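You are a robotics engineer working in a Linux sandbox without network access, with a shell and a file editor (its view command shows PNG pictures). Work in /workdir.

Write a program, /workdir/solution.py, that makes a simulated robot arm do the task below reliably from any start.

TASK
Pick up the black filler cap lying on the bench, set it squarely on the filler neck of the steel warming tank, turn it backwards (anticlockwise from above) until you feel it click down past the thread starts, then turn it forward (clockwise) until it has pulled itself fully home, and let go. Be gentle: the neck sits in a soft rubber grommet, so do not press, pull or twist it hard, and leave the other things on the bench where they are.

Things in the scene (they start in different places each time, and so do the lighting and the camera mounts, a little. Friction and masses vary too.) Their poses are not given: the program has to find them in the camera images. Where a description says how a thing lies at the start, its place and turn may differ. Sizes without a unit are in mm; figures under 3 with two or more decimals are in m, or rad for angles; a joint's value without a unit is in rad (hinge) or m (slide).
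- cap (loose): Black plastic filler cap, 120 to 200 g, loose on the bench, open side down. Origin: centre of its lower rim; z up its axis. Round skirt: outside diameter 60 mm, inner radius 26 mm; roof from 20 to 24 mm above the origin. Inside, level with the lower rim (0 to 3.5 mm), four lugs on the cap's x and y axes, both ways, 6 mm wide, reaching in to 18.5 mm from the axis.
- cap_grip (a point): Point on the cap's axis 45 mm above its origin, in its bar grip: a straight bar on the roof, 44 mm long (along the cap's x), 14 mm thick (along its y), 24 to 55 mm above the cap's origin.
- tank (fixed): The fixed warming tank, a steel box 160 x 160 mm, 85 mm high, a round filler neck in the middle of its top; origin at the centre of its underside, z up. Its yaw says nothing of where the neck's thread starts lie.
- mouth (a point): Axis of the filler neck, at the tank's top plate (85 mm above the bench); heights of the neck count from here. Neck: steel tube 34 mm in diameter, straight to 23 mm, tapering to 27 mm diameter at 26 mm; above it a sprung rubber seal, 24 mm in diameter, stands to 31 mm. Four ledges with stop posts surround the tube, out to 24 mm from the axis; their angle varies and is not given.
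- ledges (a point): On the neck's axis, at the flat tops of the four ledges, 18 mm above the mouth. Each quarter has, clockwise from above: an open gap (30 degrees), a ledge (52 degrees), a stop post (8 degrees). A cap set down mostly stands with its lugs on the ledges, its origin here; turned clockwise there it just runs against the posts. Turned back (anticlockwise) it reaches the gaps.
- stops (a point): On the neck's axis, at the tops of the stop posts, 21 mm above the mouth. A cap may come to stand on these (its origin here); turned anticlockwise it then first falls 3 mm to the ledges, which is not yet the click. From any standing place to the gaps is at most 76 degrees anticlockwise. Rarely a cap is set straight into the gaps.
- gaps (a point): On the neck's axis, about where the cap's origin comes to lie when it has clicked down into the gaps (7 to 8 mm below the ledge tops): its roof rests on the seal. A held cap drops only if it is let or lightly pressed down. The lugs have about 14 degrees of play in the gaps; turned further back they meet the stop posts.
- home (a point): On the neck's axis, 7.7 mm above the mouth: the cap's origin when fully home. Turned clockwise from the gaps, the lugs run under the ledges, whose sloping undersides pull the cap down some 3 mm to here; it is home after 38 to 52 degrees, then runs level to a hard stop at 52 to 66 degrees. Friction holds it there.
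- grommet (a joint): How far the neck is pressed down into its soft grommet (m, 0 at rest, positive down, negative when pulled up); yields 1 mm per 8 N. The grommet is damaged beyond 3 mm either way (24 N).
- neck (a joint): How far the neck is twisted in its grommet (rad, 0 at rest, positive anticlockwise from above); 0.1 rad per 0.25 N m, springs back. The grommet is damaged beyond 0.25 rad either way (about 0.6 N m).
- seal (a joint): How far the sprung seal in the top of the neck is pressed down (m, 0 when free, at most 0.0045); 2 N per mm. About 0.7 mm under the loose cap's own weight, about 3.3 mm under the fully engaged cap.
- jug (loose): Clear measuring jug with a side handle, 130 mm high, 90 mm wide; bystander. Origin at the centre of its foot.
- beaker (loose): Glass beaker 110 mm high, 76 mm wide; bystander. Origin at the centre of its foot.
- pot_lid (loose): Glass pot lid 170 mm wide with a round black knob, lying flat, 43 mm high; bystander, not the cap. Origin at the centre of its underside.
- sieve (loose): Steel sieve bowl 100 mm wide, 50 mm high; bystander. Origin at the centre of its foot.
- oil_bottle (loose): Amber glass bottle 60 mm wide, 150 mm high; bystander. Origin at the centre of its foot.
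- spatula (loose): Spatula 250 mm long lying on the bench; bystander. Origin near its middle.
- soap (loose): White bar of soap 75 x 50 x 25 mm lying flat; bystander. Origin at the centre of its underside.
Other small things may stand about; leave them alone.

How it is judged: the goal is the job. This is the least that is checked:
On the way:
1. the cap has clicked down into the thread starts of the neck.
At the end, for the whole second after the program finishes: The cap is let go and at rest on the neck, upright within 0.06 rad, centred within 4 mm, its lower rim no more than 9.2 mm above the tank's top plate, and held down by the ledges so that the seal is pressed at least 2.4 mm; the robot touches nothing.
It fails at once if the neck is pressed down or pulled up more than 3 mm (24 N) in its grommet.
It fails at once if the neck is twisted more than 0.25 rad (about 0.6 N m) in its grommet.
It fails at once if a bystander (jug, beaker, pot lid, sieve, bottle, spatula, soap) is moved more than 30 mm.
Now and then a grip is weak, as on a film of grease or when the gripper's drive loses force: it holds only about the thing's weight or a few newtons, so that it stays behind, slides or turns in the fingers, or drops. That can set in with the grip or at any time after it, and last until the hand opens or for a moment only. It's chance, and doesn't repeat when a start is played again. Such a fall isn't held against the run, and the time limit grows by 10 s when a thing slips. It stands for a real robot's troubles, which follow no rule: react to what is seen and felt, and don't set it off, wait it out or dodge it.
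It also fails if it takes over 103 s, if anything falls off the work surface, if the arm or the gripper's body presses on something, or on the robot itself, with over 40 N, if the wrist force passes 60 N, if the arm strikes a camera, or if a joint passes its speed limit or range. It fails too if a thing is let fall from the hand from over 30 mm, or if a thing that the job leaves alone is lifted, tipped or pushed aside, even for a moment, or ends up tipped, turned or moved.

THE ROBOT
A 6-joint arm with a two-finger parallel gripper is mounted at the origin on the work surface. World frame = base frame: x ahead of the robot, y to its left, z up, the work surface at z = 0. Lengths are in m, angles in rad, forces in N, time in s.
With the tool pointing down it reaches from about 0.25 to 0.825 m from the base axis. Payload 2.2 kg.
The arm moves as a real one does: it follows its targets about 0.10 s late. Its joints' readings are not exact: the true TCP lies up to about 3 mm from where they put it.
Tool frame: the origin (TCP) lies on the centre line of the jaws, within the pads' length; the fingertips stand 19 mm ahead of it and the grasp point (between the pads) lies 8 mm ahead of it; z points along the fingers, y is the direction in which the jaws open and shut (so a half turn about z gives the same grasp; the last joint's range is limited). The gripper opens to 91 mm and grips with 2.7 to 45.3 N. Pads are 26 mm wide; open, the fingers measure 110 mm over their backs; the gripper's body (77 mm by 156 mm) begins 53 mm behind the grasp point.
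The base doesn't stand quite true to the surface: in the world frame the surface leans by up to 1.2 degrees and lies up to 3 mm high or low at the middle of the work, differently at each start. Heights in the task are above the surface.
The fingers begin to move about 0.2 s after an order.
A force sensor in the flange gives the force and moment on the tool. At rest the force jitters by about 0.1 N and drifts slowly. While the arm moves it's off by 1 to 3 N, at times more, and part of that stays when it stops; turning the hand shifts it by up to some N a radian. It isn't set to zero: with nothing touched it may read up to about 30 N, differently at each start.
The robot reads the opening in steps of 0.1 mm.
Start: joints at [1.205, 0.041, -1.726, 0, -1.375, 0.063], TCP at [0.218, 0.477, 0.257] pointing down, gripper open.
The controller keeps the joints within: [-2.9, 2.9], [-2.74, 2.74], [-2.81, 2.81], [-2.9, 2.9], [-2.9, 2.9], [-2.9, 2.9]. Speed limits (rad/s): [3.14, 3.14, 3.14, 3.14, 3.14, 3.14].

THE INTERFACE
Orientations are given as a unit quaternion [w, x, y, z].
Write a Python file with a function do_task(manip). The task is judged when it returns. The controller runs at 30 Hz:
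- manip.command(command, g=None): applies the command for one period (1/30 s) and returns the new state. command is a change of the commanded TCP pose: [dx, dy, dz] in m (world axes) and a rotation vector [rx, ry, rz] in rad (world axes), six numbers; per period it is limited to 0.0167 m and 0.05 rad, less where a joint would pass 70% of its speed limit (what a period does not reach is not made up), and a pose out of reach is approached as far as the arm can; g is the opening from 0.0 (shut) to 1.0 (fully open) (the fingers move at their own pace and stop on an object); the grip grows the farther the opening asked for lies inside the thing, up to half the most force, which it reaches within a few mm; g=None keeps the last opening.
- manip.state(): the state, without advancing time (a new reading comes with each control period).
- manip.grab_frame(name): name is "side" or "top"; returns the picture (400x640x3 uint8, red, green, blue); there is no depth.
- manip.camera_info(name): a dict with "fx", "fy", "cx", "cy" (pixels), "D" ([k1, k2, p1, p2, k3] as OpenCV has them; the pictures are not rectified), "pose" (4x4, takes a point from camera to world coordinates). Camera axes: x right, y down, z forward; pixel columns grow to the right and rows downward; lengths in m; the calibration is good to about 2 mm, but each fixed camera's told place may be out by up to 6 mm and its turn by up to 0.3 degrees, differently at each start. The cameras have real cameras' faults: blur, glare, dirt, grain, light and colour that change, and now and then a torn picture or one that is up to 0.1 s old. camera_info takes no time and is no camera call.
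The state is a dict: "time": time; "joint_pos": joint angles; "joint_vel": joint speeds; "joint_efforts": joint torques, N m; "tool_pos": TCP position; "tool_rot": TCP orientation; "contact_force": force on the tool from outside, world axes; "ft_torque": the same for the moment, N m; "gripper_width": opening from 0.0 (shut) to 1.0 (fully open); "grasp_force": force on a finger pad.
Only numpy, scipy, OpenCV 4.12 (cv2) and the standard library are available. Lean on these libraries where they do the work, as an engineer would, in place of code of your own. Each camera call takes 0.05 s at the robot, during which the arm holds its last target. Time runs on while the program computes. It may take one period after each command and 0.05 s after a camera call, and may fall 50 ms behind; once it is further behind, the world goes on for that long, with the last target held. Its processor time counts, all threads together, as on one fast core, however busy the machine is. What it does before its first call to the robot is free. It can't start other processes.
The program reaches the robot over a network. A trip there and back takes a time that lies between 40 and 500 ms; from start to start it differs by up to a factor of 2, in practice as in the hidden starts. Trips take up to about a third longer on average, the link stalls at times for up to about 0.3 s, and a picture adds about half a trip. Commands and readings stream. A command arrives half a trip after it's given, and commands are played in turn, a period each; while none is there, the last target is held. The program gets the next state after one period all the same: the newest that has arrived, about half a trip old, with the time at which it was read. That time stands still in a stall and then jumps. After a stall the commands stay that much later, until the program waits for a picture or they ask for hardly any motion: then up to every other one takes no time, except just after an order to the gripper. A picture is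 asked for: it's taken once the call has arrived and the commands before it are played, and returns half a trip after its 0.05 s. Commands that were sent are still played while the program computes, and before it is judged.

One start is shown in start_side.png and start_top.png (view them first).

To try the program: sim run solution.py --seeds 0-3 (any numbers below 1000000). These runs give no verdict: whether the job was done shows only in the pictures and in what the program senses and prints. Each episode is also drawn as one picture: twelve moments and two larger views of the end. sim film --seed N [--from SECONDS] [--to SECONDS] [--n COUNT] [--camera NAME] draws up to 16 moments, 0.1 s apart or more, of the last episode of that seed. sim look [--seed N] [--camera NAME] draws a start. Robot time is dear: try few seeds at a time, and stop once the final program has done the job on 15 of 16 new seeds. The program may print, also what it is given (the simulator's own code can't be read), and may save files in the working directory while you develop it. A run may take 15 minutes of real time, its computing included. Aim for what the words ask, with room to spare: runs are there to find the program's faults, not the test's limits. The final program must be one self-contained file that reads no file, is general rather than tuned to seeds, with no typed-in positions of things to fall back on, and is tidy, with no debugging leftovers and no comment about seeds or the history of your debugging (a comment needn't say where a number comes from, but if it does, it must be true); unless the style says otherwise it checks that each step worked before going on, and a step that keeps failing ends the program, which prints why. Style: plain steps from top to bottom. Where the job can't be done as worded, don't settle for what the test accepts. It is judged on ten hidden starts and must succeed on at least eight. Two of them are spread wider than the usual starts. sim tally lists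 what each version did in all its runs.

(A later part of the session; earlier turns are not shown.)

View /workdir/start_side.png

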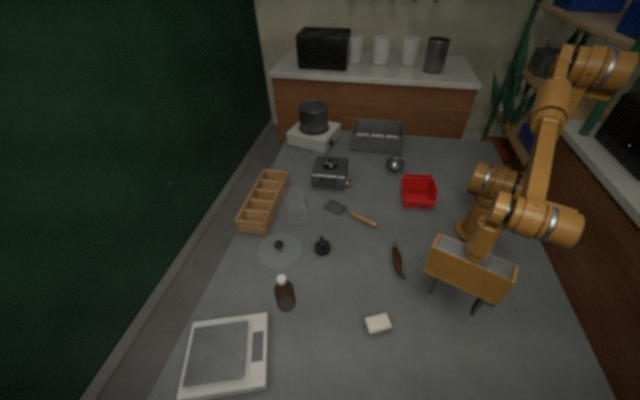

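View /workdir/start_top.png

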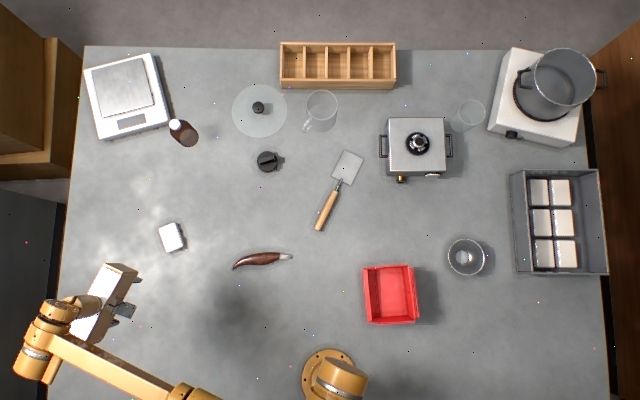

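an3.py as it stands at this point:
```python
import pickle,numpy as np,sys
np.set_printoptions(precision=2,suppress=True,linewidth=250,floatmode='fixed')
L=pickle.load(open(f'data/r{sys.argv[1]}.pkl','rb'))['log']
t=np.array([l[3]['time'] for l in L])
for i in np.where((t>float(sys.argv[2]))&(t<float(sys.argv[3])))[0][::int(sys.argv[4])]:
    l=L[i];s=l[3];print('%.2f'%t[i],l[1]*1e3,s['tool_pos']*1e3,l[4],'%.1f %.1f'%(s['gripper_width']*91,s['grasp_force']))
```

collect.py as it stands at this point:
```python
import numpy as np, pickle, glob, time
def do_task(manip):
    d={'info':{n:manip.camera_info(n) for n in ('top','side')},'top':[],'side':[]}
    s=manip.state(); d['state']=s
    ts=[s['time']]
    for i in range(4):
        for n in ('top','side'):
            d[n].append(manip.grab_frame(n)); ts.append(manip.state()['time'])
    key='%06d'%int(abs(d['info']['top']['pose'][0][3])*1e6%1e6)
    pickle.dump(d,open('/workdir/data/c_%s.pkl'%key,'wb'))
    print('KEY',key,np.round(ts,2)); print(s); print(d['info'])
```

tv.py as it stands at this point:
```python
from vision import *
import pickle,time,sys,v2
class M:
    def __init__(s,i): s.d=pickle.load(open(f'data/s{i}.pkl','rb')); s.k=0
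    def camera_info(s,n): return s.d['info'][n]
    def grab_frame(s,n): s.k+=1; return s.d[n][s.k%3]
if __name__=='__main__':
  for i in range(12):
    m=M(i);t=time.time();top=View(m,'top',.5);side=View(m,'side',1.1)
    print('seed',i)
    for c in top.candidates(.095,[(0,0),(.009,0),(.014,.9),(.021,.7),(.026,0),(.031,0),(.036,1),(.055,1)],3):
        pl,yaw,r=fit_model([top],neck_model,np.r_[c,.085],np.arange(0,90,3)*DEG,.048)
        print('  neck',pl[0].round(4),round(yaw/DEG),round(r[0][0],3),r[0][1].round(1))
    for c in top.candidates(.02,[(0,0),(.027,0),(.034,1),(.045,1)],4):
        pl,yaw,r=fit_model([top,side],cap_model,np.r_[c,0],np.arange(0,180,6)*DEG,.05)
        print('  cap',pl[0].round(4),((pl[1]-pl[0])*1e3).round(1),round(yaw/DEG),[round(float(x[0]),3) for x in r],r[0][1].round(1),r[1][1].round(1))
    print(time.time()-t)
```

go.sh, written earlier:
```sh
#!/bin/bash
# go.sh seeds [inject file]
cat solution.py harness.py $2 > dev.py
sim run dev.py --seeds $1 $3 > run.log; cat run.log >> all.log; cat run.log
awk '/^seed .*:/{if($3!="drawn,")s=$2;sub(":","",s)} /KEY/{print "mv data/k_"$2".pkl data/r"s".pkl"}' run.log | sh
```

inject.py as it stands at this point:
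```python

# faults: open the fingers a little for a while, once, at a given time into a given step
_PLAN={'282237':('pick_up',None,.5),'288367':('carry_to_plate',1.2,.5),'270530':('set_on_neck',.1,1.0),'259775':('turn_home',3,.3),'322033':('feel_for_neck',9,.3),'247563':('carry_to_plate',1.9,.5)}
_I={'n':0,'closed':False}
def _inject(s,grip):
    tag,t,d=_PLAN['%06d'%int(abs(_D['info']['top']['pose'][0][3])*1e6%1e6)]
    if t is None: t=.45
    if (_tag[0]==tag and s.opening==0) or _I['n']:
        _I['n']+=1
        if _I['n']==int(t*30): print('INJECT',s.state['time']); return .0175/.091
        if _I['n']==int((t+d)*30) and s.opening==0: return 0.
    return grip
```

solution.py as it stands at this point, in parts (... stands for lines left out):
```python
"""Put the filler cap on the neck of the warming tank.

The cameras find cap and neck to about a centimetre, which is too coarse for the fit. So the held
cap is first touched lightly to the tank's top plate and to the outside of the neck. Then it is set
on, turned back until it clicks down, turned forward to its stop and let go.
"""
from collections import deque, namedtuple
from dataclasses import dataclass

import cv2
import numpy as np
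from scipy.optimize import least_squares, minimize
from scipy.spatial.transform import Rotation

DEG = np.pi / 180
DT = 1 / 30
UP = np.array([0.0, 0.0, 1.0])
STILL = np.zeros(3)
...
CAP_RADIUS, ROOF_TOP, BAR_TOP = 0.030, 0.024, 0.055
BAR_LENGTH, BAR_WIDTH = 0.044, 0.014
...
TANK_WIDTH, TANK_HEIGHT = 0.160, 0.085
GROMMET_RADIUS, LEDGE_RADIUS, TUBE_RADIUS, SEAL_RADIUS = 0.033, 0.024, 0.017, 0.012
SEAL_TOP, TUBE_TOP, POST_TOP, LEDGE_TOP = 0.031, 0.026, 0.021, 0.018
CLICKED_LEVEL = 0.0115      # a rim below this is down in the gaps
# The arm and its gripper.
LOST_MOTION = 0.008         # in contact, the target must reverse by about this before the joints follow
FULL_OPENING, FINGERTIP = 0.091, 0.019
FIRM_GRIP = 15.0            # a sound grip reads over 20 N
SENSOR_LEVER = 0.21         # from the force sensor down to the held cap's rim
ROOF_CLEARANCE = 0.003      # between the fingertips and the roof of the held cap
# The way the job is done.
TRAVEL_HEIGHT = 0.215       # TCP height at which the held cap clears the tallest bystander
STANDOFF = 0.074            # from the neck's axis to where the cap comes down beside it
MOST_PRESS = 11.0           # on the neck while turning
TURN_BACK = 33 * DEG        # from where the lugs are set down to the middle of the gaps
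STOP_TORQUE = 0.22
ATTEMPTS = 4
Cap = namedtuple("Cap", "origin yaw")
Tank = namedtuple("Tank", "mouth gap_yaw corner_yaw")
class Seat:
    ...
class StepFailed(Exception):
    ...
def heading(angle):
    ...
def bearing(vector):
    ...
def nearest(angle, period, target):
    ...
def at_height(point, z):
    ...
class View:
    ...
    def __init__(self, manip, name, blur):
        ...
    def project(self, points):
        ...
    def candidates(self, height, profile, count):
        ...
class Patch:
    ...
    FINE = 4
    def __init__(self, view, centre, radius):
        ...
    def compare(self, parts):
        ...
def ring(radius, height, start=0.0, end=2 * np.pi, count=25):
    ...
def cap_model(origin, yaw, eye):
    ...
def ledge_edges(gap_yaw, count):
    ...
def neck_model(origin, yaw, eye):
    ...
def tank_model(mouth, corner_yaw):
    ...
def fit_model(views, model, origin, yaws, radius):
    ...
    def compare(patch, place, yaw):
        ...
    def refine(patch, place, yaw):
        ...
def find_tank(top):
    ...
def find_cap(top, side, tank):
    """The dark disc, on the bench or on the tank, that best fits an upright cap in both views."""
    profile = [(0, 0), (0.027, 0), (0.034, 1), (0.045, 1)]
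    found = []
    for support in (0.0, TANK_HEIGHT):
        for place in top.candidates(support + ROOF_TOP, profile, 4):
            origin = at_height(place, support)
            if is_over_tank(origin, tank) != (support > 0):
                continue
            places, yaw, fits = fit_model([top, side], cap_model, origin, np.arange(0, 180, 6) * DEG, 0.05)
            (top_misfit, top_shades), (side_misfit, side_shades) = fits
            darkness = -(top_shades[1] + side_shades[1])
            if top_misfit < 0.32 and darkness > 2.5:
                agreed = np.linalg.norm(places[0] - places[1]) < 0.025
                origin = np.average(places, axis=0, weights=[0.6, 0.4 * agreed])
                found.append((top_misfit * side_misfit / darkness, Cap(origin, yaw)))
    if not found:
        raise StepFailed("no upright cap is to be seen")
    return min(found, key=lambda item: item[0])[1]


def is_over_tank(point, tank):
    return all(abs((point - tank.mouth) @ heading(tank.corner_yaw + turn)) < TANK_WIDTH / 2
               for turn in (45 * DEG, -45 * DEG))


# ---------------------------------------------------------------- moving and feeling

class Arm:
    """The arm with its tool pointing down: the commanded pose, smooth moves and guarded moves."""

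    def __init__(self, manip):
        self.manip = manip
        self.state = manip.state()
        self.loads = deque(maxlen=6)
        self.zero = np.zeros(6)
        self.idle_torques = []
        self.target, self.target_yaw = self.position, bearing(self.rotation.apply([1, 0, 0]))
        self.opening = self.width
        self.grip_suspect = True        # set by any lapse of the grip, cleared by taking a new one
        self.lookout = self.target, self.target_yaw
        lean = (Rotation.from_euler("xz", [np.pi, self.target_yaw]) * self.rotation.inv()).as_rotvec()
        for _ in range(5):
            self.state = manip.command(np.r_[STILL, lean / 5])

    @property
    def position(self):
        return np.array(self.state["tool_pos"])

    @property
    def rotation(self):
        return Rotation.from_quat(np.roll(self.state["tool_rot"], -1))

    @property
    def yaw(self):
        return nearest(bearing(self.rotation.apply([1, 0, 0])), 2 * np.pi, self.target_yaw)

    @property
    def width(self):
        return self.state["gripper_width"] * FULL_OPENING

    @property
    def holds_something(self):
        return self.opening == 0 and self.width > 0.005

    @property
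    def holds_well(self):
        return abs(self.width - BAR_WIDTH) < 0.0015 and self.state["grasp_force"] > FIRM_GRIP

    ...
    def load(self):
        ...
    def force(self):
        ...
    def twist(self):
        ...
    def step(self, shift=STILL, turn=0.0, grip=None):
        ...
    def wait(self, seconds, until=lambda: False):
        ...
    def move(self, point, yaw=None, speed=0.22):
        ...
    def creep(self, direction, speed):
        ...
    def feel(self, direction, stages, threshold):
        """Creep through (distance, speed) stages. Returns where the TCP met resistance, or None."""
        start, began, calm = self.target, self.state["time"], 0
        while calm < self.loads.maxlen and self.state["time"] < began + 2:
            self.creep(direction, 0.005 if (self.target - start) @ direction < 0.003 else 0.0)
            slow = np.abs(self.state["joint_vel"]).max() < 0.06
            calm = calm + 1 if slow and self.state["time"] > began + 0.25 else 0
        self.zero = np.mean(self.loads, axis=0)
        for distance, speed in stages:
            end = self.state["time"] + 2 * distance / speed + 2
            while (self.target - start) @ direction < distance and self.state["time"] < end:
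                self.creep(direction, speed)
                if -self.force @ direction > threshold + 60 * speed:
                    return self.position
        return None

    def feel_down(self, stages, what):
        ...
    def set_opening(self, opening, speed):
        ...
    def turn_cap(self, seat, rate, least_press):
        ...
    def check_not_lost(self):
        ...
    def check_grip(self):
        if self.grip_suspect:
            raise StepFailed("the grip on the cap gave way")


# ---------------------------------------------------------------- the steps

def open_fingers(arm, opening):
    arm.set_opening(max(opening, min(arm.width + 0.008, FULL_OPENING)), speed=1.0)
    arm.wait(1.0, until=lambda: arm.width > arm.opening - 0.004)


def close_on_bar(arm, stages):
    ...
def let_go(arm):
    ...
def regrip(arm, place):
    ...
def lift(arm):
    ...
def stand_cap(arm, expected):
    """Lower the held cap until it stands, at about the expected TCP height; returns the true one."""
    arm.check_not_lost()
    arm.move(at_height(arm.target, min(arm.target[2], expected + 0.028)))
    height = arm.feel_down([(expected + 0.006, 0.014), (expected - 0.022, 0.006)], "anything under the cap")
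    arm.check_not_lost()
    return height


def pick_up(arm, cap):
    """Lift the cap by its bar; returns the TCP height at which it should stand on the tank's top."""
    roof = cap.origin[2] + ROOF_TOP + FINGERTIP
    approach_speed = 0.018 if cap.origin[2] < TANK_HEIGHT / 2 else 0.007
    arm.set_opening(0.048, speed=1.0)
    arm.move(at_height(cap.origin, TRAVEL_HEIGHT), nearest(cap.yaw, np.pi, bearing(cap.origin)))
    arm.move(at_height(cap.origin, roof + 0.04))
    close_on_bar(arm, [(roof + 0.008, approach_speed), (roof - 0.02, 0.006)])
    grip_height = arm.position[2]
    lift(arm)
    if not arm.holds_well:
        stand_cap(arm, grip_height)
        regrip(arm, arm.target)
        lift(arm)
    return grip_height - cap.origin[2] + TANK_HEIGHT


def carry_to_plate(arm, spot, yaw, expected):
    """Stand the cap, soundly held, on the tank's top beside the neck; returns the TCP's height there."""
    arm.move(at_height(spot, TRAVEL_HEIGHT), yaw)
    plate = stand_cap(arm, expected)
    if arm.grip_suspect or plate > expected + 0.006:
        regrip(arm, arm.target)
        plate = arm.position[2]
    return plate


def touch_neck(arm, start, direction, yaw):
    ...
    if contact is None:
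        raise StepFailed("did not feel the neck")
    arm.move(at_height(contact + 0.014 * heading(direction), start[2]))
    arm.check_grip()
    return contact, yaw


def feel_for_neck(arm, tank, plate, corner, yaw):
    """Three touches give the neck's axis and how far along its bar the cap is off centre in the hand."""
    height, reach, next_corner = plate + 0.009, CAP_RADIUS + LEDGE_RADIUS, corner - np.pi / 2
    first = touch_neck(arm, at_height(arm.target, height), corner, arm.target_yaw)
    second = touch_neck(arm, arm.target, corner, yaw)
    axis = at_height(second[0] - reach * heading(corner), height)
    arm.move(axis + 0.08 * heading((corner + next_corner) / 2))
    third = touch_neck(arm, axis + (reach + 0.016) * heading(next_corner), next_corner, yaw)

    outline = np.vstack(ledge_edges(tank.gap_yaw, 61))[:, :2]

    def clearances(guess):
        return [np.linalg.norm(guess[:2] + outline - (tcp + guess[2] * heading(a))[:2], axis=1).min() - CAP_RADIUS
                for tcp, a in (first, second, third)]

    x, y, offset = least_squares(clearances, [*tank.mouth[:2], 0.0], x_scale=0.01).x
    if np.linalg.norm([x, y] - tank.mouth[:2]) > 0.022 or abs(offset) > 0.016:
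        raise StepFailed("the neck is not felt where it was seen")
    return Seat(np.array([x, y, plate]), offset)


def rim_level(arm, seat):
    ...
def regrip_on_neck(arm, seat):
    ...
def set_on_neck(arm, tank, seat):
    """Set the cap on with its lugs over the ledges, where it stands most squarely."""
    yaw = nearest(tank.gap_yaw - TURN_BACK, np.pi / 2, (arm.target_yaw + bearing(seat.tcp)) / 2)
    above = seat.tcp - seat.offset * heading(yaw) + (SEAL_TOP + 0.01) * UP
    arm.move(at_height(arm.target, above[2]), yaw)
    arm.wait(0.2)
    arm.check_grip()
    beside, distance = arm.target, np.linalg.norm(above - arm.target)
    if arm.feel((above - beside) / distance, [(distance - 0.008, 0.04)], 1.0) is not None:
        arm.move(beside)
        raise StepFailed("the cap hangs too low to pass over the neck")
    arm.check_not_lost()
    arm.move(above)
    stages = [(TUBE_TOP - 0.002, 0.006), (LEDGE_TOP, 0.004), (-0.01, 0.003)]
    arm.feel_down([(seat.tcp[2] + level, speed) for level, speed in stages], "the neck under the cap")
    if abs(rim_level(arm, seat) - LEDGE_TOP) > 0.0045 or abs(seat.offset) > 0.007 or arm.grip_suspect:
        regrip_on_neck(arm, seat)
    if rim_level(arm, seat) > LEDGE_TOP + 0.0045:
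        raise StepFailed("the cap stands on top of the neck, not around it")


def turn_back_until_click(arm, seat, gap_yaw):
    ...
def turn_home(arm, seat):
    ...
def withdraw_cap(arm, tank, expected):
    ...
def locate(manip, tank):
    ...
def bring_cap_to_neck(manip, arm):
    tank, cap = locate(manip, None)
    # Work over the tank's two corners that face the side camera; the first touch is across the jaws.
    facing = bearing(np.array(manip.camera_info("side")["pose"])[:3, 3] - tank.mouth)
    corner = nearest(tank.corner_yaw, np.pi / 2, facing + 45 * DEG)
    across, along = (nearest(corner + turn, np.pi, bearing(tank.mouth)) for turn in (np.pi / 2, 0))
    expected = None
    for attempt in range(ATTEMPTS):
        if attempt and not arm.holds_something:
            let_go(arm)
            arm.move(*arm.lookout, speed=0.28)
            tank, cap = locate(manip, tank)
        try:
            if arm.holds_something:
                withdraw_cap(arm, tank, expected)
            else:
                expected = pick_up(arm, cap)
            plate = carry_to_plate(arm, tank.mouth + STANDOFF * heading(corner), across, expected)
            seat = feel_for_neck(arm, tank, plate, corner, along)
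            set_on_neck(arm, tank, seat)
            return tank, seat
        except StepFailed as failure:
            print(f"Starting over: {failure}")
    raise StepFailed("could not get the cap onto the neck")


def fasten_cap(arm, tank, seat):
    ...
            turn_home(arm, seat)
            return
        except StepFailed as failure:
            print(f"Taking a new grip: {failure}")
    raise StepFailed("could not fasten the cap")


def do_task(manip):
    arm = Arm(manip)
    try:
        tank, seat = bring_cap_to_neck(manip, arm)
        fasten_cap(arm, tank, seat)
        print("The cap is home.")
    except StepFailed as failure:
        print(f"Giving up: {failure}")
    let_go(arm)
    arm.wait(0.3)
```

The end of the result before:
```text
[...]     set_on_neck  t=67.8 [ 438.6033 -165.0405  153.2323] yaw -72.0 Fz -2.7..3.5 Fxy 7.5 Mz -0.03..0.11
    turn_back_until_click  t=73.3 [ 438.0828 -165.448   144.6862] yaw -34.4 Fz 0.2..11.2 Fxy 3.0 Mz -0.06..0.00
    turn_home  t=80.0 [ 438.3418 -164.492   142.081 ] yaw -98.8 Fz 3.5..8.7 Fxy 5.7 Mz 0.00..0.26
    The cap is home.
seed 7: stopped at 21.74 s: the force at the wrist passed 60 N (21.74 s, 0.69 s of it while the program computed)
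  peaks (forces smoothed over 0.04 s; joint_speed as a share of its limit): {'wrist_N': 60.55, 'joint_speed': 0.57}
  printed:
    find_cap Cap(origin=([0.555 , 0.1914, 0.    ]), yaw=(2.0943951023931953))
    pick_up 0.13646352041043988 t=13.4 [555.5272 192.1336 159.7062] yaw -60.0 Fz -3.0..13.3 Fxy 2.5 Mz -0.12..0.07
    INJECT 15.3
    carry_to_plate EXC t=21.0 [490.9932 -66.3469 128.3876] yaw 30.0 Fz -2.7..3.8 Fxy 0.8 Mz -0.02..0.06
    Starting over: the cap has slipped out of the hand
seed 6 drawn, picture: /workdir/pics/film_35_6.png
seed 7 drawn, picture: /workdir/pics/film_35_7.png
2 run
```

```bash
cd /workdir; python3 an3.py 7 15.2 22 6; python3 plot.py data/r3.pkl 37 75; python3 - <<'E'
import pickle,numpy as np,cv2,v2
r=[]
for s,p in((1,[.62,.023,.03]),(2,[.48,-.14,.1])):
    d=pickle.load(open(f'data/r{s}.pkl','rb'))
    for n in('top','side'):
        im=np.mean(d[n][3:6],0).astype(np.float32)
        c=cv2.getRectSubPix(im,(71,71),tuple(np.round(v2.proj(d['info'][n],np.array(p)))))
        c=cv2.resize(c,(355,355),interpolation=cv2.INTER_CUBIC)
        r.append((np.clip((c-c.min())/(c.max()-c.min()),0,1)**.7*255)[...,::-1].astype(np.uint8))
cv2.imwrite('pics/z.png',np.hstack(r))
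E
```

View /workdir/pics/plot.png

View /workdir/pics/z.png

```text
15.22 [490.47 -66.53 214.37] [501.68 -28.57 220.25] [ 2.28  1.01 -1.22  0.03 -0.03  0.04] 14.0 22.5
15.45 [490.47 -66.53 189.73] [494.91 -56.44 220.24] [ 1.38  2.23 -1.60  0.04 -0.02  0.05] 14.0 22.5
15.62 [490.47 -66.53 165.10] [493.11 -64.03 219.75] [ 1.44  1.02 -0.95  0.04 -0.02  0.06] 14.0 22.5
15.83 [490.47 -66.53 164.46] [492.47 -65.24 201.55] [ 2.12  1.70 -1.04  0.08 -0.03  0.06] 14.0 22.5
16.03 [490.47 -66.53 164.46] [490.82 -65.43 170.98] [ 0.91  2.32  0.29  0.08 -0.04  0.05] 17.5 0.0
16.24 [490.47 -66.53 163.63] [490.79 -65.90 166.00] [ 1.61  2.00  0.06  0.08 -0.04  0.05] 17.5 0.0
16.43 [490.47 -66.53 161.13] [490.85 -66.07 165.99] [ 0.26 -0.29  0.12 -0.01 -0.00 -0.00] 12.2 0.0
16.64 [490.47 -66.53 158.80] [491.13 -66.14 165.11] [-0.18 -0.45 -0.04 -0.01  0.01 -0.01] 0.4 0.0
16.84 [490.47 -66.53 156.93] [490.59 -66.10 162.30] [ 0.50 -0.86 -0.05 -0.03 -0.02 -0.02] 0.4 0.0
17.03 [490.47 -66.53 154.13] [490.54 -66.10 159.70] [ 0.44 -1.22  0.07 -0.03 -0.01 -0.00] 0.4 0.0
17.25 [490.47 -66.53 151.33] [490.64 -66.11 157.10] [ 0.73 -0.92  0.61 -0.02 -0.01 -0.02] 0.4 0.0
17.45 [490.47 -66.53 148.53] [490.61 -66.11 154.27] [ 0.15 -1.08  0.15 -0.02 -0.01 -0.01] 0.4 0.0
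17.65 [490.47 -66.53 145.73] [490.62 -66.11 151.48] [ 0.48 -0.50  0.27 -0.00 -0.02 -0.00] 0.4 0.0
17.83 [490.47 -66.53 142.93] [490.62 -66.12 148.91] [ 0.20 -0.51 -0.44 -0.01 -0.01 -0.01] 0.4 0.0
18.04 [490.47 -66.53 142.46] [490.62 -66.12 145.99] [ 0.17 -0.87  1.03 -0.00 -0.00 -0.00] 0.4 0.0
18.25 [490.47 -66.53 141.26] [490.53 -66.11 143.32] [-0.03 -1.18  0.37 -0.02 -0.00 -0.00] 0.4 0.0
18.43 [490.47 -66.53 140.06] [490.74 -66.12 143.04] [ 0.00 -1.31  0.65 -0.03 -0.01 -0.01] 0.4 0.0
18.64 [490.47 -66.53 138.86] [490.58 -66.11 141.62] [-0.08 -0.98  0.02 -0.03  0.01 -0.00] 0.4 0.0
18.84 [490.47 -66.53 137.66] [490.52 -66.11 140.39] [ 0.68 -0.58  0.38 -0.02 -0.01 -0.01] 0.4 0.0
19.05 [490.47 -66.53 136.46] [490.59 -66.12 139.24] [ 0.06 -1.39 -0.44 -0.04 -0.01 -0.01] 0.4 0.0
19.25 [490.47 -66.53 135.26] [490.62 -66.12 138.09] [ 0.66 -1.12 -0.37 -0.03 -0.01 -0.01] 0.4 0.0
19.44 [490.47 -66.53 134.06] [490.62 -66.12 136.94] [ 0.45 -0.89 -0.17 -0.02 -0.01 -0.01] 0.4 0.0
19.64 [490.47 -66.53 132.86] [490.62 -66.12 135.74] [-0.31 -0.35 -0.36 -0.01  0.00 -0.00] 0.4 0.0
19.82 [490.47 -66.53 131.66] [490.62 -66.12 134.64] [-0.01 -0.44 -0.33 -0.02  0.00 -0.00] 0.4 0.0
20.03 [490.47 -66.53 130.46] [490.63 -66.12 133.39] [ 0.24 -0.68  0.28 -0.01 -0.00 -0.01] 0.4 0.0
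20.24 [490.47 -66.53 129.26] [490.62 -66.36 132.18] [ 0.70 -0.16  0.60 -0.01 -0.02 -0.01] 0.4 0.0
20.44 [490.47 -66.53 128.06] [490.62 -66.36 130.98] [ 0.18 -0.68  0.13 -0.01 -0.01 -0.01] 0.4 0.0
20.65 [490.47 -66.53 126.86] [490.62 -66.36 129.73] [ 0.35 -0.76  0.63 -0.01 -0.01 -0.01] 0.4 0.0
20.85 [490.47 -66.53 125.66] [490.79 -66.35 128.71] [ 0.51 -0.04  1.60  0.07 -0.03 -0.01] 0.4 0.7
21.04 [490.47 -66.53 124.86] [491.12 -66.34 128.23] [-0.77  1.37  5.71  0.25  0.12 -0.02] 0.4 3.2
21.25 [490.47 -66.53 124.86] [491.40 -66.33 127.98] [-2.50  2.24 11.64  0.39  0.44 -0.04] 0.4 6.4
21.45 [490.47 -66.53 124.86] [491.43 -66.24 127.96] [-3.81  4.05 13.96  0.67  0.67 -0.06] 1.2 8.0
```

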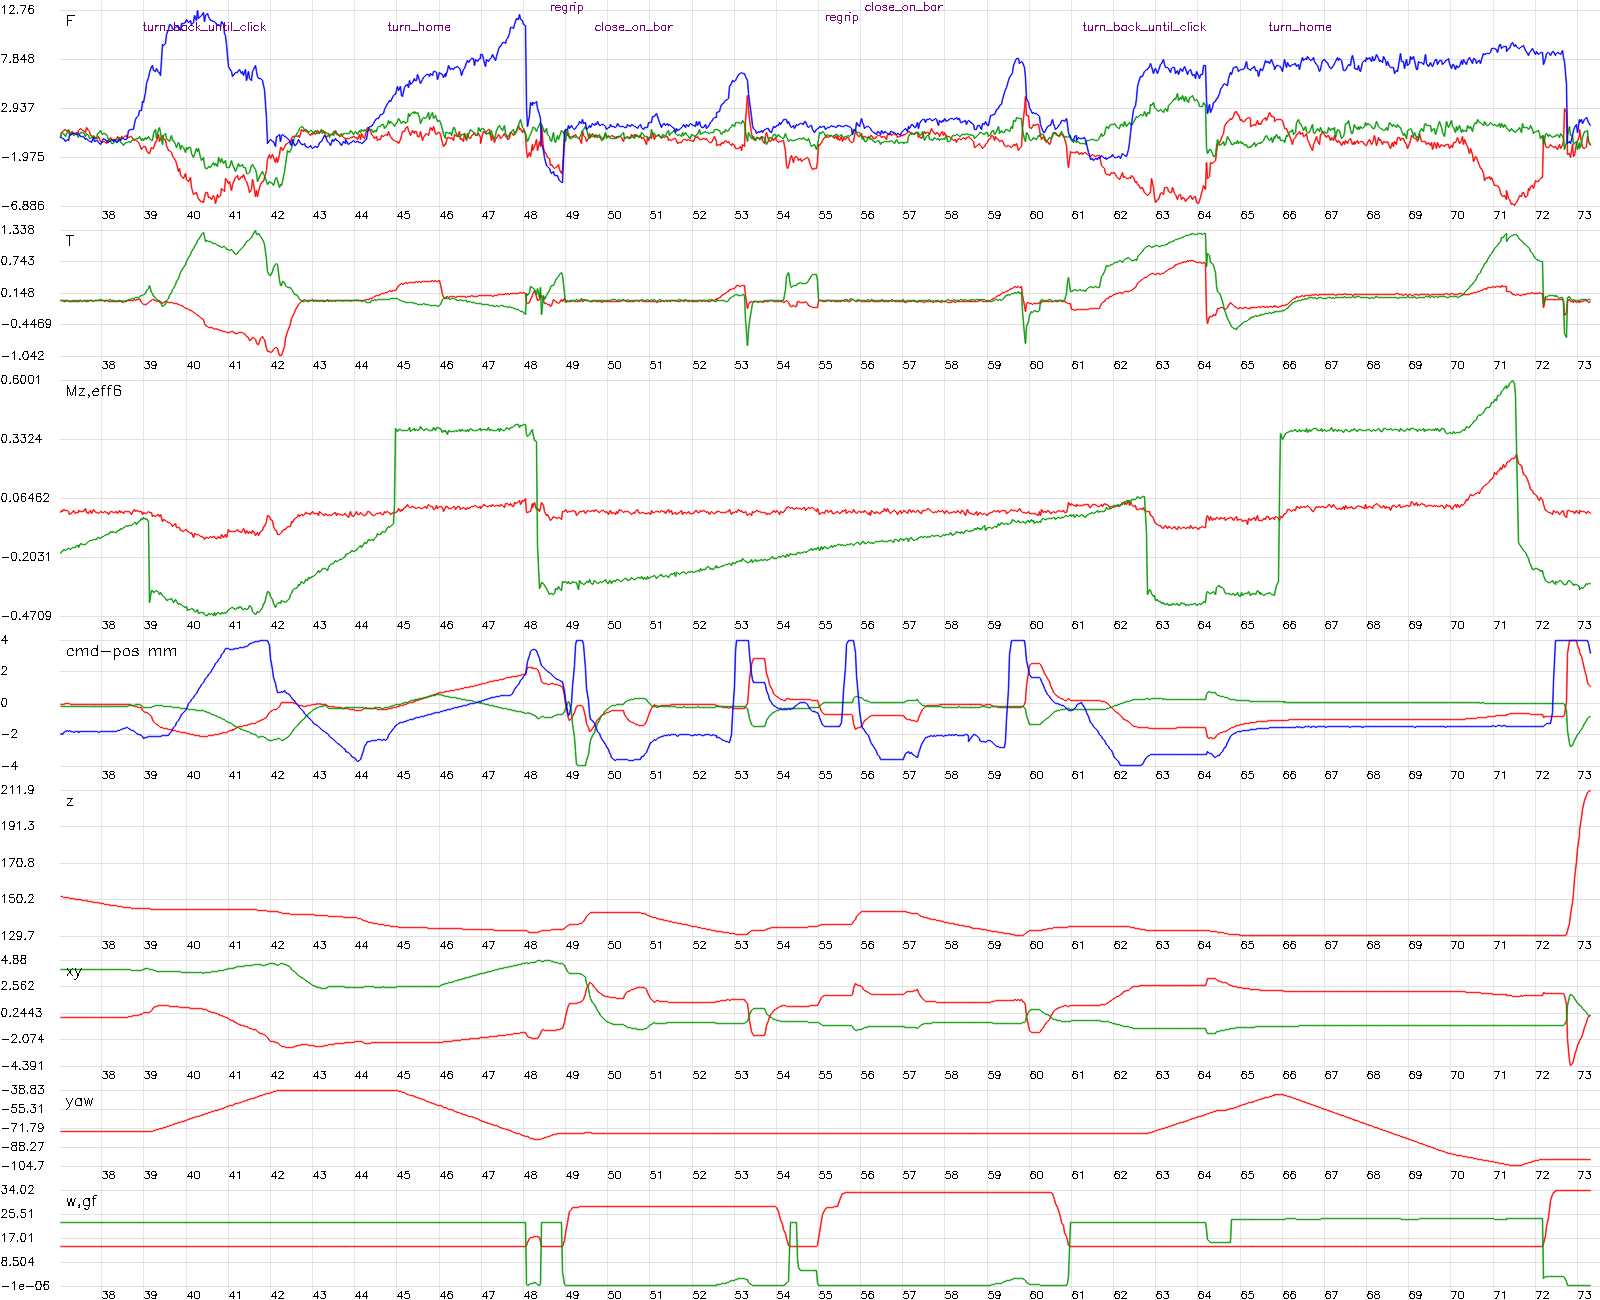

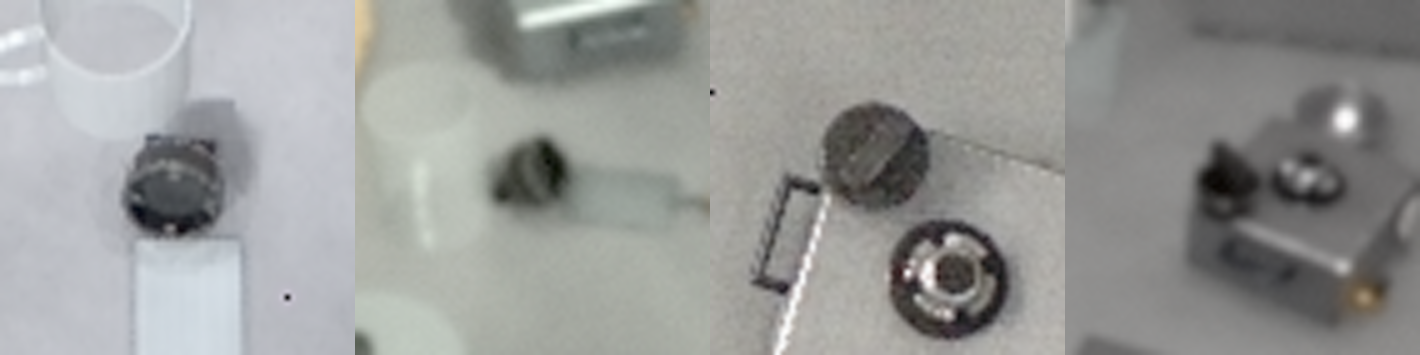

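```bash
cd /workdir; python3 - <<'E'
s=open('solution.py').read()
def rep(a,b):
    global s
    assert s.count(a)==1,(s.count(a),a)
    s=s.replace(a,b)
rep("FIRM_GRIP = 15.0            # a sound grip reads over 20 N","FIRM_GRIP = 19.0            # a sound grip reads about 22 N or more")
rep("from dataclasses","from contextlib import suppress\nfrom dataclasses")
rep('''        start, began, calm = self.target, self.state["time"], 0
''','''        start, began, calm, carrying = self.target, self.state["time"], 0, self.opening == 0
''')
rep('''                self.creep(direction, speed)
''','''                if carrying:
                    self.check_not_lost()
                self.creep(direction, speed)
''')
a=s.index("def open_fingers");b=s.index("def lift(")
s=s[:a]+'''def loosen(arm):
    """Open the fingers well clear of what they hold."""
    arm.set_opening(min(max(arm.width, BAR_WIDTH) + 0.016, FULL_OPENING), speed=1.0)
    arm.wait(1.0, until=lambda: arm.width > arm.opening - 0.004)


def let_go(arm):
    if arm.holds_something:
        loosen(arm)
    arm.move(at_height(arm.target, TRAVEL_HEIGHT))


def close_on_bar(arm, stages):
    """Feel for the cap's roof with the open fingertips, get clear of it and close just above it."""
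    roof = arm.feel_down(stages, "the cap's roof")
    arm.move(at_height(arm.target, roof + LOST_MOTION))
    arm.move(at_height(arm.target, roof + ROOF_CLEARANCE))
    arm.wait(0.2)
    arm.set_opening(0.0, speed=0.05)
    arm.wait(1.0, until=lambda: arm.holds_well)
    arm.move(at_height(arm.target, arm.position[2]))
    arm.grip_suspect = not arm.holds_well


def regrip(arm, place):
    """Loosen the fingers so that the standing cap settles squarely, and take it afresh at this place."""
    for _ in range(ATTEMPTS):
        loosen(arm)
        arm.move(at_height(place, arm.position[2] + 0.006))
        arm.wait(0.3)
        close_on_bar(arm, [(arm.target[2] - 0.05, 0.005)])
        if not arm.grip_suspect:
            return
        if not arm.closed_on_bar:
            break
    let_go(arm)
    raise StepFailed("did not get a firm grip on the cap's bar")


'''+s[b:]
rep('''    def holds_well(self):
        return abs(self.width - BAR_WIDTH) < 0.0015 and''','''    def closed_on_bar(self):
        return abs(self.width - BAR_WIDTH) < 0.0015

    @property
    def holds_well(self):
        return self.closed_on_bar and''')
rep('''    grip_height = arm.position[2]
''','''    if not arm.closed_on_bar:
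        let_go(arm)
        raise StepFailed("the fingers did not close on the cap's bar")
    if arm.grip_suspect:
        regrip(arm, arm.target)
    grip_height = arm.position[2]
''')
rep("expected + 0.028","expected + 0.032")
rep('''    arm.feel_down([(seat.tcp[2] + level, speed) for level, speed in stages], "the neck under the cap")
''','''    with suppress(StepFailed):      # a cap that slips out here lands on the neck, and is taken again below
        arm.feel_down([(seat.tcp[2] + level, speed) for level, speed in stages], "the neck under the cap")
''')
rep('''    across, along = (nearest(corner + turn, np.pi, bearing(tank.mouth)) for turn in (np.pi / 2, 0))
''','')
rep("that face the side camera; the first touch is across the jaws.","that face the side camera, which could see a cap left there.")
rep("carry_to_plate(arm, tank.mouth + STANDOFF * heading(corner), across, expected)","carry_to_plate(arm, tank, corner, expected)")
rep("feel_for_neck(arm, tank, plate, corner, along)","feel_for_neck(arm, tank, corner, plate)")
rep("def feel_for_neck(arm, tank, plate, corner, yaw):","def feel_for_neck(arm, tank, corner, plate):")
rep('''    """Three touches give the neck's axis and how far along its bar the cap is off centre in the hand."""
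''','''    """Two touches across the bar give the neck's axis, and one along it the cap's offset in the hand."""
    yaw = nearest(corner, np.pi, bearing(tank.mouth))
''')
rep("def carry_to_plate(arm, spot, yaw, expected):","def carry_to_plate(arm, tank, corner, expected):")
rep('''    arm.move(at_height(spot, TRAVEL_HEIGHT), yaw)
''','''    easy_yaw = np.clip(arm.target_yaw, bearing(tank.mouth) - 45 * DEG, bearing(tank.mouth) + 45 * DEG)
    arm.move(at_height(tank.mouth + STANDOFF * heading(corner), TRAVEL_HEIGHT),
             nearest(corner + np.pi / 2, np.pi, easy_yaw))
''')
rep("agreed = np.linalg.norm(places[0] - places[1]) < 0.025","use_side = support == 0 and np.linalg.norm(places[0] - places[1]) < 0.025")
rep("0.4 * agreed","0.4 * use_side")
s=s[:s.index("def do_task")]+'''def do_task(manip):
    arm = Arm(manip)
    try:
        tank, seat = bring_cap_to_neck(manip, arm)
        try:
            fasten_cap(arm, tank, seat)
        finally:
            let_go(arm)
        print("The cap is home.")
    except StepFailed as failure:
        print(f"Giving up: {failure}")
    arm.wait(0.3)
'''
open('solution.py','w').write(s)
E
sed -i "s/'288367':('carry_to_plate',1.2,.5)/'288367':('carry_to_plate',.8,.5)/" inject.py
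./go.sh 7 inject.py | grep -v -E "close_on_bar|find_tank|KEY"; ./go.sh 1 inject.py | grep -v -E "close_on_bar|find_tank|KEY"
sim run collect.py --seeds 200-219 > c.log;  i=200; for k in $(grep KEY c.log | awk '{print $2}'); do mv data/c_$k.pkl data/s$i.pkl; i=$((i+1)); done
cat > tv2.py <<'E'
import solution as S, numpy as np, cv2, sys
from tv import M
np.set_printoptions(precision=3,suppress=True)
fm=S.fit_model;rec=[]
def f(*a):
    r=fm(*a);rec.append(r);return r
S.fit_model=f;rows=[]
for i in range(200,220):
    m=M(i);top=S.View(m,'top',.5);side=S.View(m,'side',1.1);rec.clear()
    try:
        t=S.find_tank(top);a=rec[-1][2][0];n=len(rec);rec.clear();c=S.find_cap(top,side,t)
    except S.StepFailed as e: print(i,'FAIL',e,rec);continue
    print(i,t.mouth[:2],n,'%.2f %.1f'%(a[0],a[1][0]),c.origin[:2],' | '.join('%.2f %.2f %.1f'%(r[2][0][0],r[2][1][0],-r[2][0][1][1]-r[2][1][1][1]) for r in rec))
    r=[]
    for v,p,w,parts in((top,c.origin,35,[S.cap_model(c.origin,c.yaw,top.pose[:3,3])[-1]]),(top,t.mouth,35,S.neck_model(t.mouth,t.gap_yaw,0)[1:3]),(top,t.mouth,95,S.tank_model(t.mouth,t.corner_yaw)[1:2])):
        ce=np.round(v.project(p+.02*S.UP)[0]);im=cv2.resize(cv2.getRectSubPix(v.grey,(w,w),tuple(ce)),(170,170),interpolation=cv2.INTER_CUBIC)
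        im=cv2.cvtColor(cv2.normalize(im,None,0,255,cv2.NORM_MINMAX).astype(np.uint8),cv2.COLOR_GRAY2BGR)
        for q in parts: cv2.polylines(im,[cv2.convexHull(((v.project(q)-ce)*170/w+85).astype(np.int32))],True,(0,0,255))
        r.append(im)
    cv2.putText(r[0],str(i),(2,12),0,.4,(255,0,0));rows.append(np.hstack(r))
while len(rows)%3: rows.append(rows[0]*0)
cv2.imwrite('pics/z.png',np.vstack([np.hstack(rows[i:i+3]) for i in range(0,len(rows),3)]))
E
python3 tv2.py
```

View /workdir/pics/z.png

```text
seed 7: ran (32.16 s, 3.02 s of it while the program computed)
  peaks (forces smoothed over 0.04 s; joint_speed as a share of its limit): {'wrist_N': 13.14, 'joint_speed': 0.57}
  printed:
    find_cap Cap(origin=([0.555 , 0.1914, 0.    ]), yaw=(2.0943951023931953))
    pick_up 0.13639746014038806 t=13.5 [555.7381 191.6942 162.117 ] yaw -60.1 Fz -3.4..12.6 Fxy 2.6 Mz -0.12..0.07
    INJECT 15.3083
    carry_to_plate EXC t=16.5 [490.9124 -66.0903 169.4361] yaw 30.0 Fz -3.0..0.3 Fxy 0.4 Mz -0.02..0.06
    Starting over: the cap has slipped out of the hand
    find_cap EXC t=19.2 [241.0452 426.1292 253.5584] yaw 62.3 Fz 0.0..0.0 Fxy 0.0 Mz 0.00..0.00
    Looking again: no upright cap is to be seen
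    find_cap EXC t=19.2 [241.0452 426.1292 253.5584] yaw 62.3 Fz 0.0..0.0 Fxy 0.0 Mz 0.00..0.00
    Looking again: no upright cap is to be seen
    find_cap EXC t=19.2 [241.0452 426.1292 253.5584] yaw 62.3 Fz 0.0..0.0 Fxy 0.0 Mz 0.00..0.00
    Looking again: no upright cap is to be seen
    find_cap EXC t=19.2 [241.0452 426.1292 253.5584] yaw 62.3 Fz 0.0..0.0 Fxy 0.0 Mz 0.00..0.00
    Looking again: no upright cap is to be seen
    Giving up: could not find the tank and an upright cap
seed 7 drawn, picture: /workdir/pics/film_36_7.png
1 run
seed 1: ran (66.81 s, 2.49 s of it while the program computed)
  peaks (forces smoothed over 0.04 s; joint_speed as a share of its limit): {'wrist_N': 17.04, 'joint_speed': 0.36}
  printed:
    find_cap Cap(origin=([0.4294, 0.216 , 0.    ]), yaw=(1.361356816555577))
    pick_up 0.13324401414360212 t=12.2 [431.0382 217.0375 206.37  ] yaw 78.0 Fz -5.1..16.7 Fxy 3.3 Mz -0.09..0.01
    INJECT 12.9667
    carry_to_plate EXC t=14.1 [ 537.1991 -159.9621  217.5422] yaw 72.3 Fz -2.3..0.2 Fxy 0.4 Mz -0.02..0.01
    Starting over: the cap has slipped out of the hand
    find_cap Cap(origin=([ 0.5474, -0.0886,  0.    ]), yaw=(0.8377580409572782)) t=17.1 [229.5168 448.0317 254.4113] yaw 65.8 Fz 0.0..0.0 Fxy 0.0 Mz 0.00..0.00
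    pick_up EXC t=32.8 [548.0925 -88.2961 164.3401] yaw 48.0 Fz -1.9..11.6 Fxy 2.8 Mz -0.05..0.04
    Starting over: the fingers did not close on the cap's bar
    find_cap Cap(origin=([ 0.5546, -0.0924,  0.    ]), yaw=(0.9424777960769379)) t=35.4 [228.7636 450.9152 254.6956] yaw 64.8 Fz 0.0..0.0 Fxy 0.0 Mz 0.00..0.00
    pick_up EXC t=51.0 [555.3671 -92.0035 157.4774] yaw 54.0 Fz -1.8..7.7 Fxy 2.8 Mz -0.02..0.04
    Starting over: the fingers did not close on the cap's bar
    find_cap Cap(origin=([ 0.5615, -0.0975,  0.    ]), yaw=(0.9424777960769379)) t=53.7 [228.9153 451.3424 254.8512] yaw 65.1 Fz 0.0..0.0 Fxy 0.0 Mz 0.00..0.00
    pick_up EXC t=65.0 [562.6614 -97.5804 165.742 ] yaw 54.0 Fz -1.6..11.1 Fxy 4.1 Mz -0.01..0.11
    Starting over: the fingers did not close on the cap's bar
    Giving up: could not get the cap onto the neck
seed 1 drawn, picture: /workdir/pics/film_37_1.png
1 run
200 [ 0.628 -0.288] 1 0.09 -7.7 [0.572 0.113] 0.07 0.07 10.9 | 0.36 0.18 2.1 | 0.42 0.63 0.6 | 0.25 0.15 5.1
201 [ 0.62  -0.249] 1 0.10 -9.3 [0.505 0.288] 0.07 0.04 9.3 | 0.30 0.15 2.7 | 0.37 0.18 5.0 | 0.44 0.23 7.5 | 0.33 0.12 5.6
202 [ 0.636 -0.279] 1 0.16 -8.1 [0.483 0.281] 0.16 0.02 8.5 | 0.44 0.14 2.5 | 0.43 0.35 6.3 | 0.51 0.11 4.9 | 0.37 0.23 4.1
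203 [ 0.611 -0.312] 1 0.12 -8.6 [0.596 0.3  ] 0.05 0.10 11.3 | 0.44 0.11 0.2 | 0.34 0.33 2.6 | 0.50 0.08 1.4 | 0.40 0.14 10.5
204 [ 0.497 -0.089] 1 0.09 -10.7 [0.627 0.21 ] 0.16 0.03 6.7 | 0.34 0.06 0.7 | 0.33 0.24 3.1 | 0.47 0.41 7.0 | 0.35 0.14 6.3
205 [ 0.557 -0.26 ] 1 0.13 -7.2 [0.609 0.214] 0.14 0.04 9.0 | 0.40 0.24 7.3 | 0.45 0.24 2.2 | 0.40 0.24 3.2
206 [ 0.584 -0.143] 1 0.07 -8.7 [0.586 0.257] 0.09 0.07 8.2 | 0.34 0.14 3.3 | 0.41 0.17 6.0 | 0.28 0.19 4.8
207 [ 0.419 -0.242] 1 0.09 -7.9 [0.589 0.327] 0.13 0.11 5.4 | 0.40 0.16 1.9 | 0.51 0.25 5.0 | 0.46 0.22 3.6 | 0.37 0.17 4.8
208 [ 0.604 -0.112] 1 0.10 -9.3 [0.57  0.165] 0.14 0.04 8.6 | 0.32 0.30 2.4 | 0.62 0.16 4.5 | 0.29 0.13 7.4
209 [ 0.57  -0.109] 1 0.08 -11.3 [0.475 0.106] 0.14 0.04 10.4 | 0.23 0.24 1.4 | 0.38 0.35 5.7 | 0.30 0.14 7.8
210 [ 0.691 -0.093] 1 0.06 -8.1 [0.46  0.215] 0.12 0.02 9.5 | 0.25 0.11 0.7 | 0.28 0.17 2.8 | 0.22 0.13 5.1
211 [ 0.517 -0.115] 1 0.11 -5.0 [0.443 0.17 ] 0.17 0.04 5.2 | 0.42 0.25 3.3 | 0.39 0.17 1.6 | 0.35 0.07 2.7 | 0.32 0.24 2.1
212 [ 0.644 -0.21 ] 1 0.16 -7.6 [0.368 0.216] 0.19 0.05 9.8 | 0.34 0.14 1.3 | 0.32 0.12 3.1 | 0.28 0.45 3.6
213 [ 0.617 -0.126] 1 0.06 -6.5 [0.533 0.182] 0.21 0.07 7.3 | 0.56 0.14 1.9 | 0.35 0.15 3.5 | 0.28 0.12 10.1
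214 [ 0.567 -0.105] 1 0.11 -9.4 [0.617 0.162] 0.16 0.05 7.8 | 0.35 0.17 1.8 | 0.40 0.24 6.6 | 0.33 0.20 12.4
215 [ 0.619 -0.134] 1 0.12 -8.3 [0.445 0.128] 0.21 0.04 9.0 | 0.40 0.20 6.9 | 0.34 0.11 2.4 | 0.26 0.06 1.3 | 0.42 0.25 3.6
216 [ 0.558 -0.269] 1 0.13 -7.9 [0.474 0.241] 0.20 0.01 10.1 | 0.35 0.11 2.2 | 0.28 0.38 2.7 | 0.56 0.26 0.7
217 [ 0.591 -0.175] 1 0.09 -9.8 [0.512 0.084] 0.15 0.08 6.7 | 0.33 0.17 2.2 | 0.34 0.29 -1.3 | 0.31 0.17 11.1
218 [ 0.566 -0.309] 1 0.14 -5.6 [0.547 0.136] 0.13 0.02 6.1 | 0.24 0.32 0.1 | 0.32 0.56 2.1 | 0.27 0.19 0.1
219 [ 0.564 -0.298] 1 0.10 -8.3 [0.524 0.203] 0.08 0.03 10.7 | 0.35 0.15 2.3 | 0.40 0.17 4.2 | 0.49 0.18 6.7 | 0.35 0.20 4.9
```

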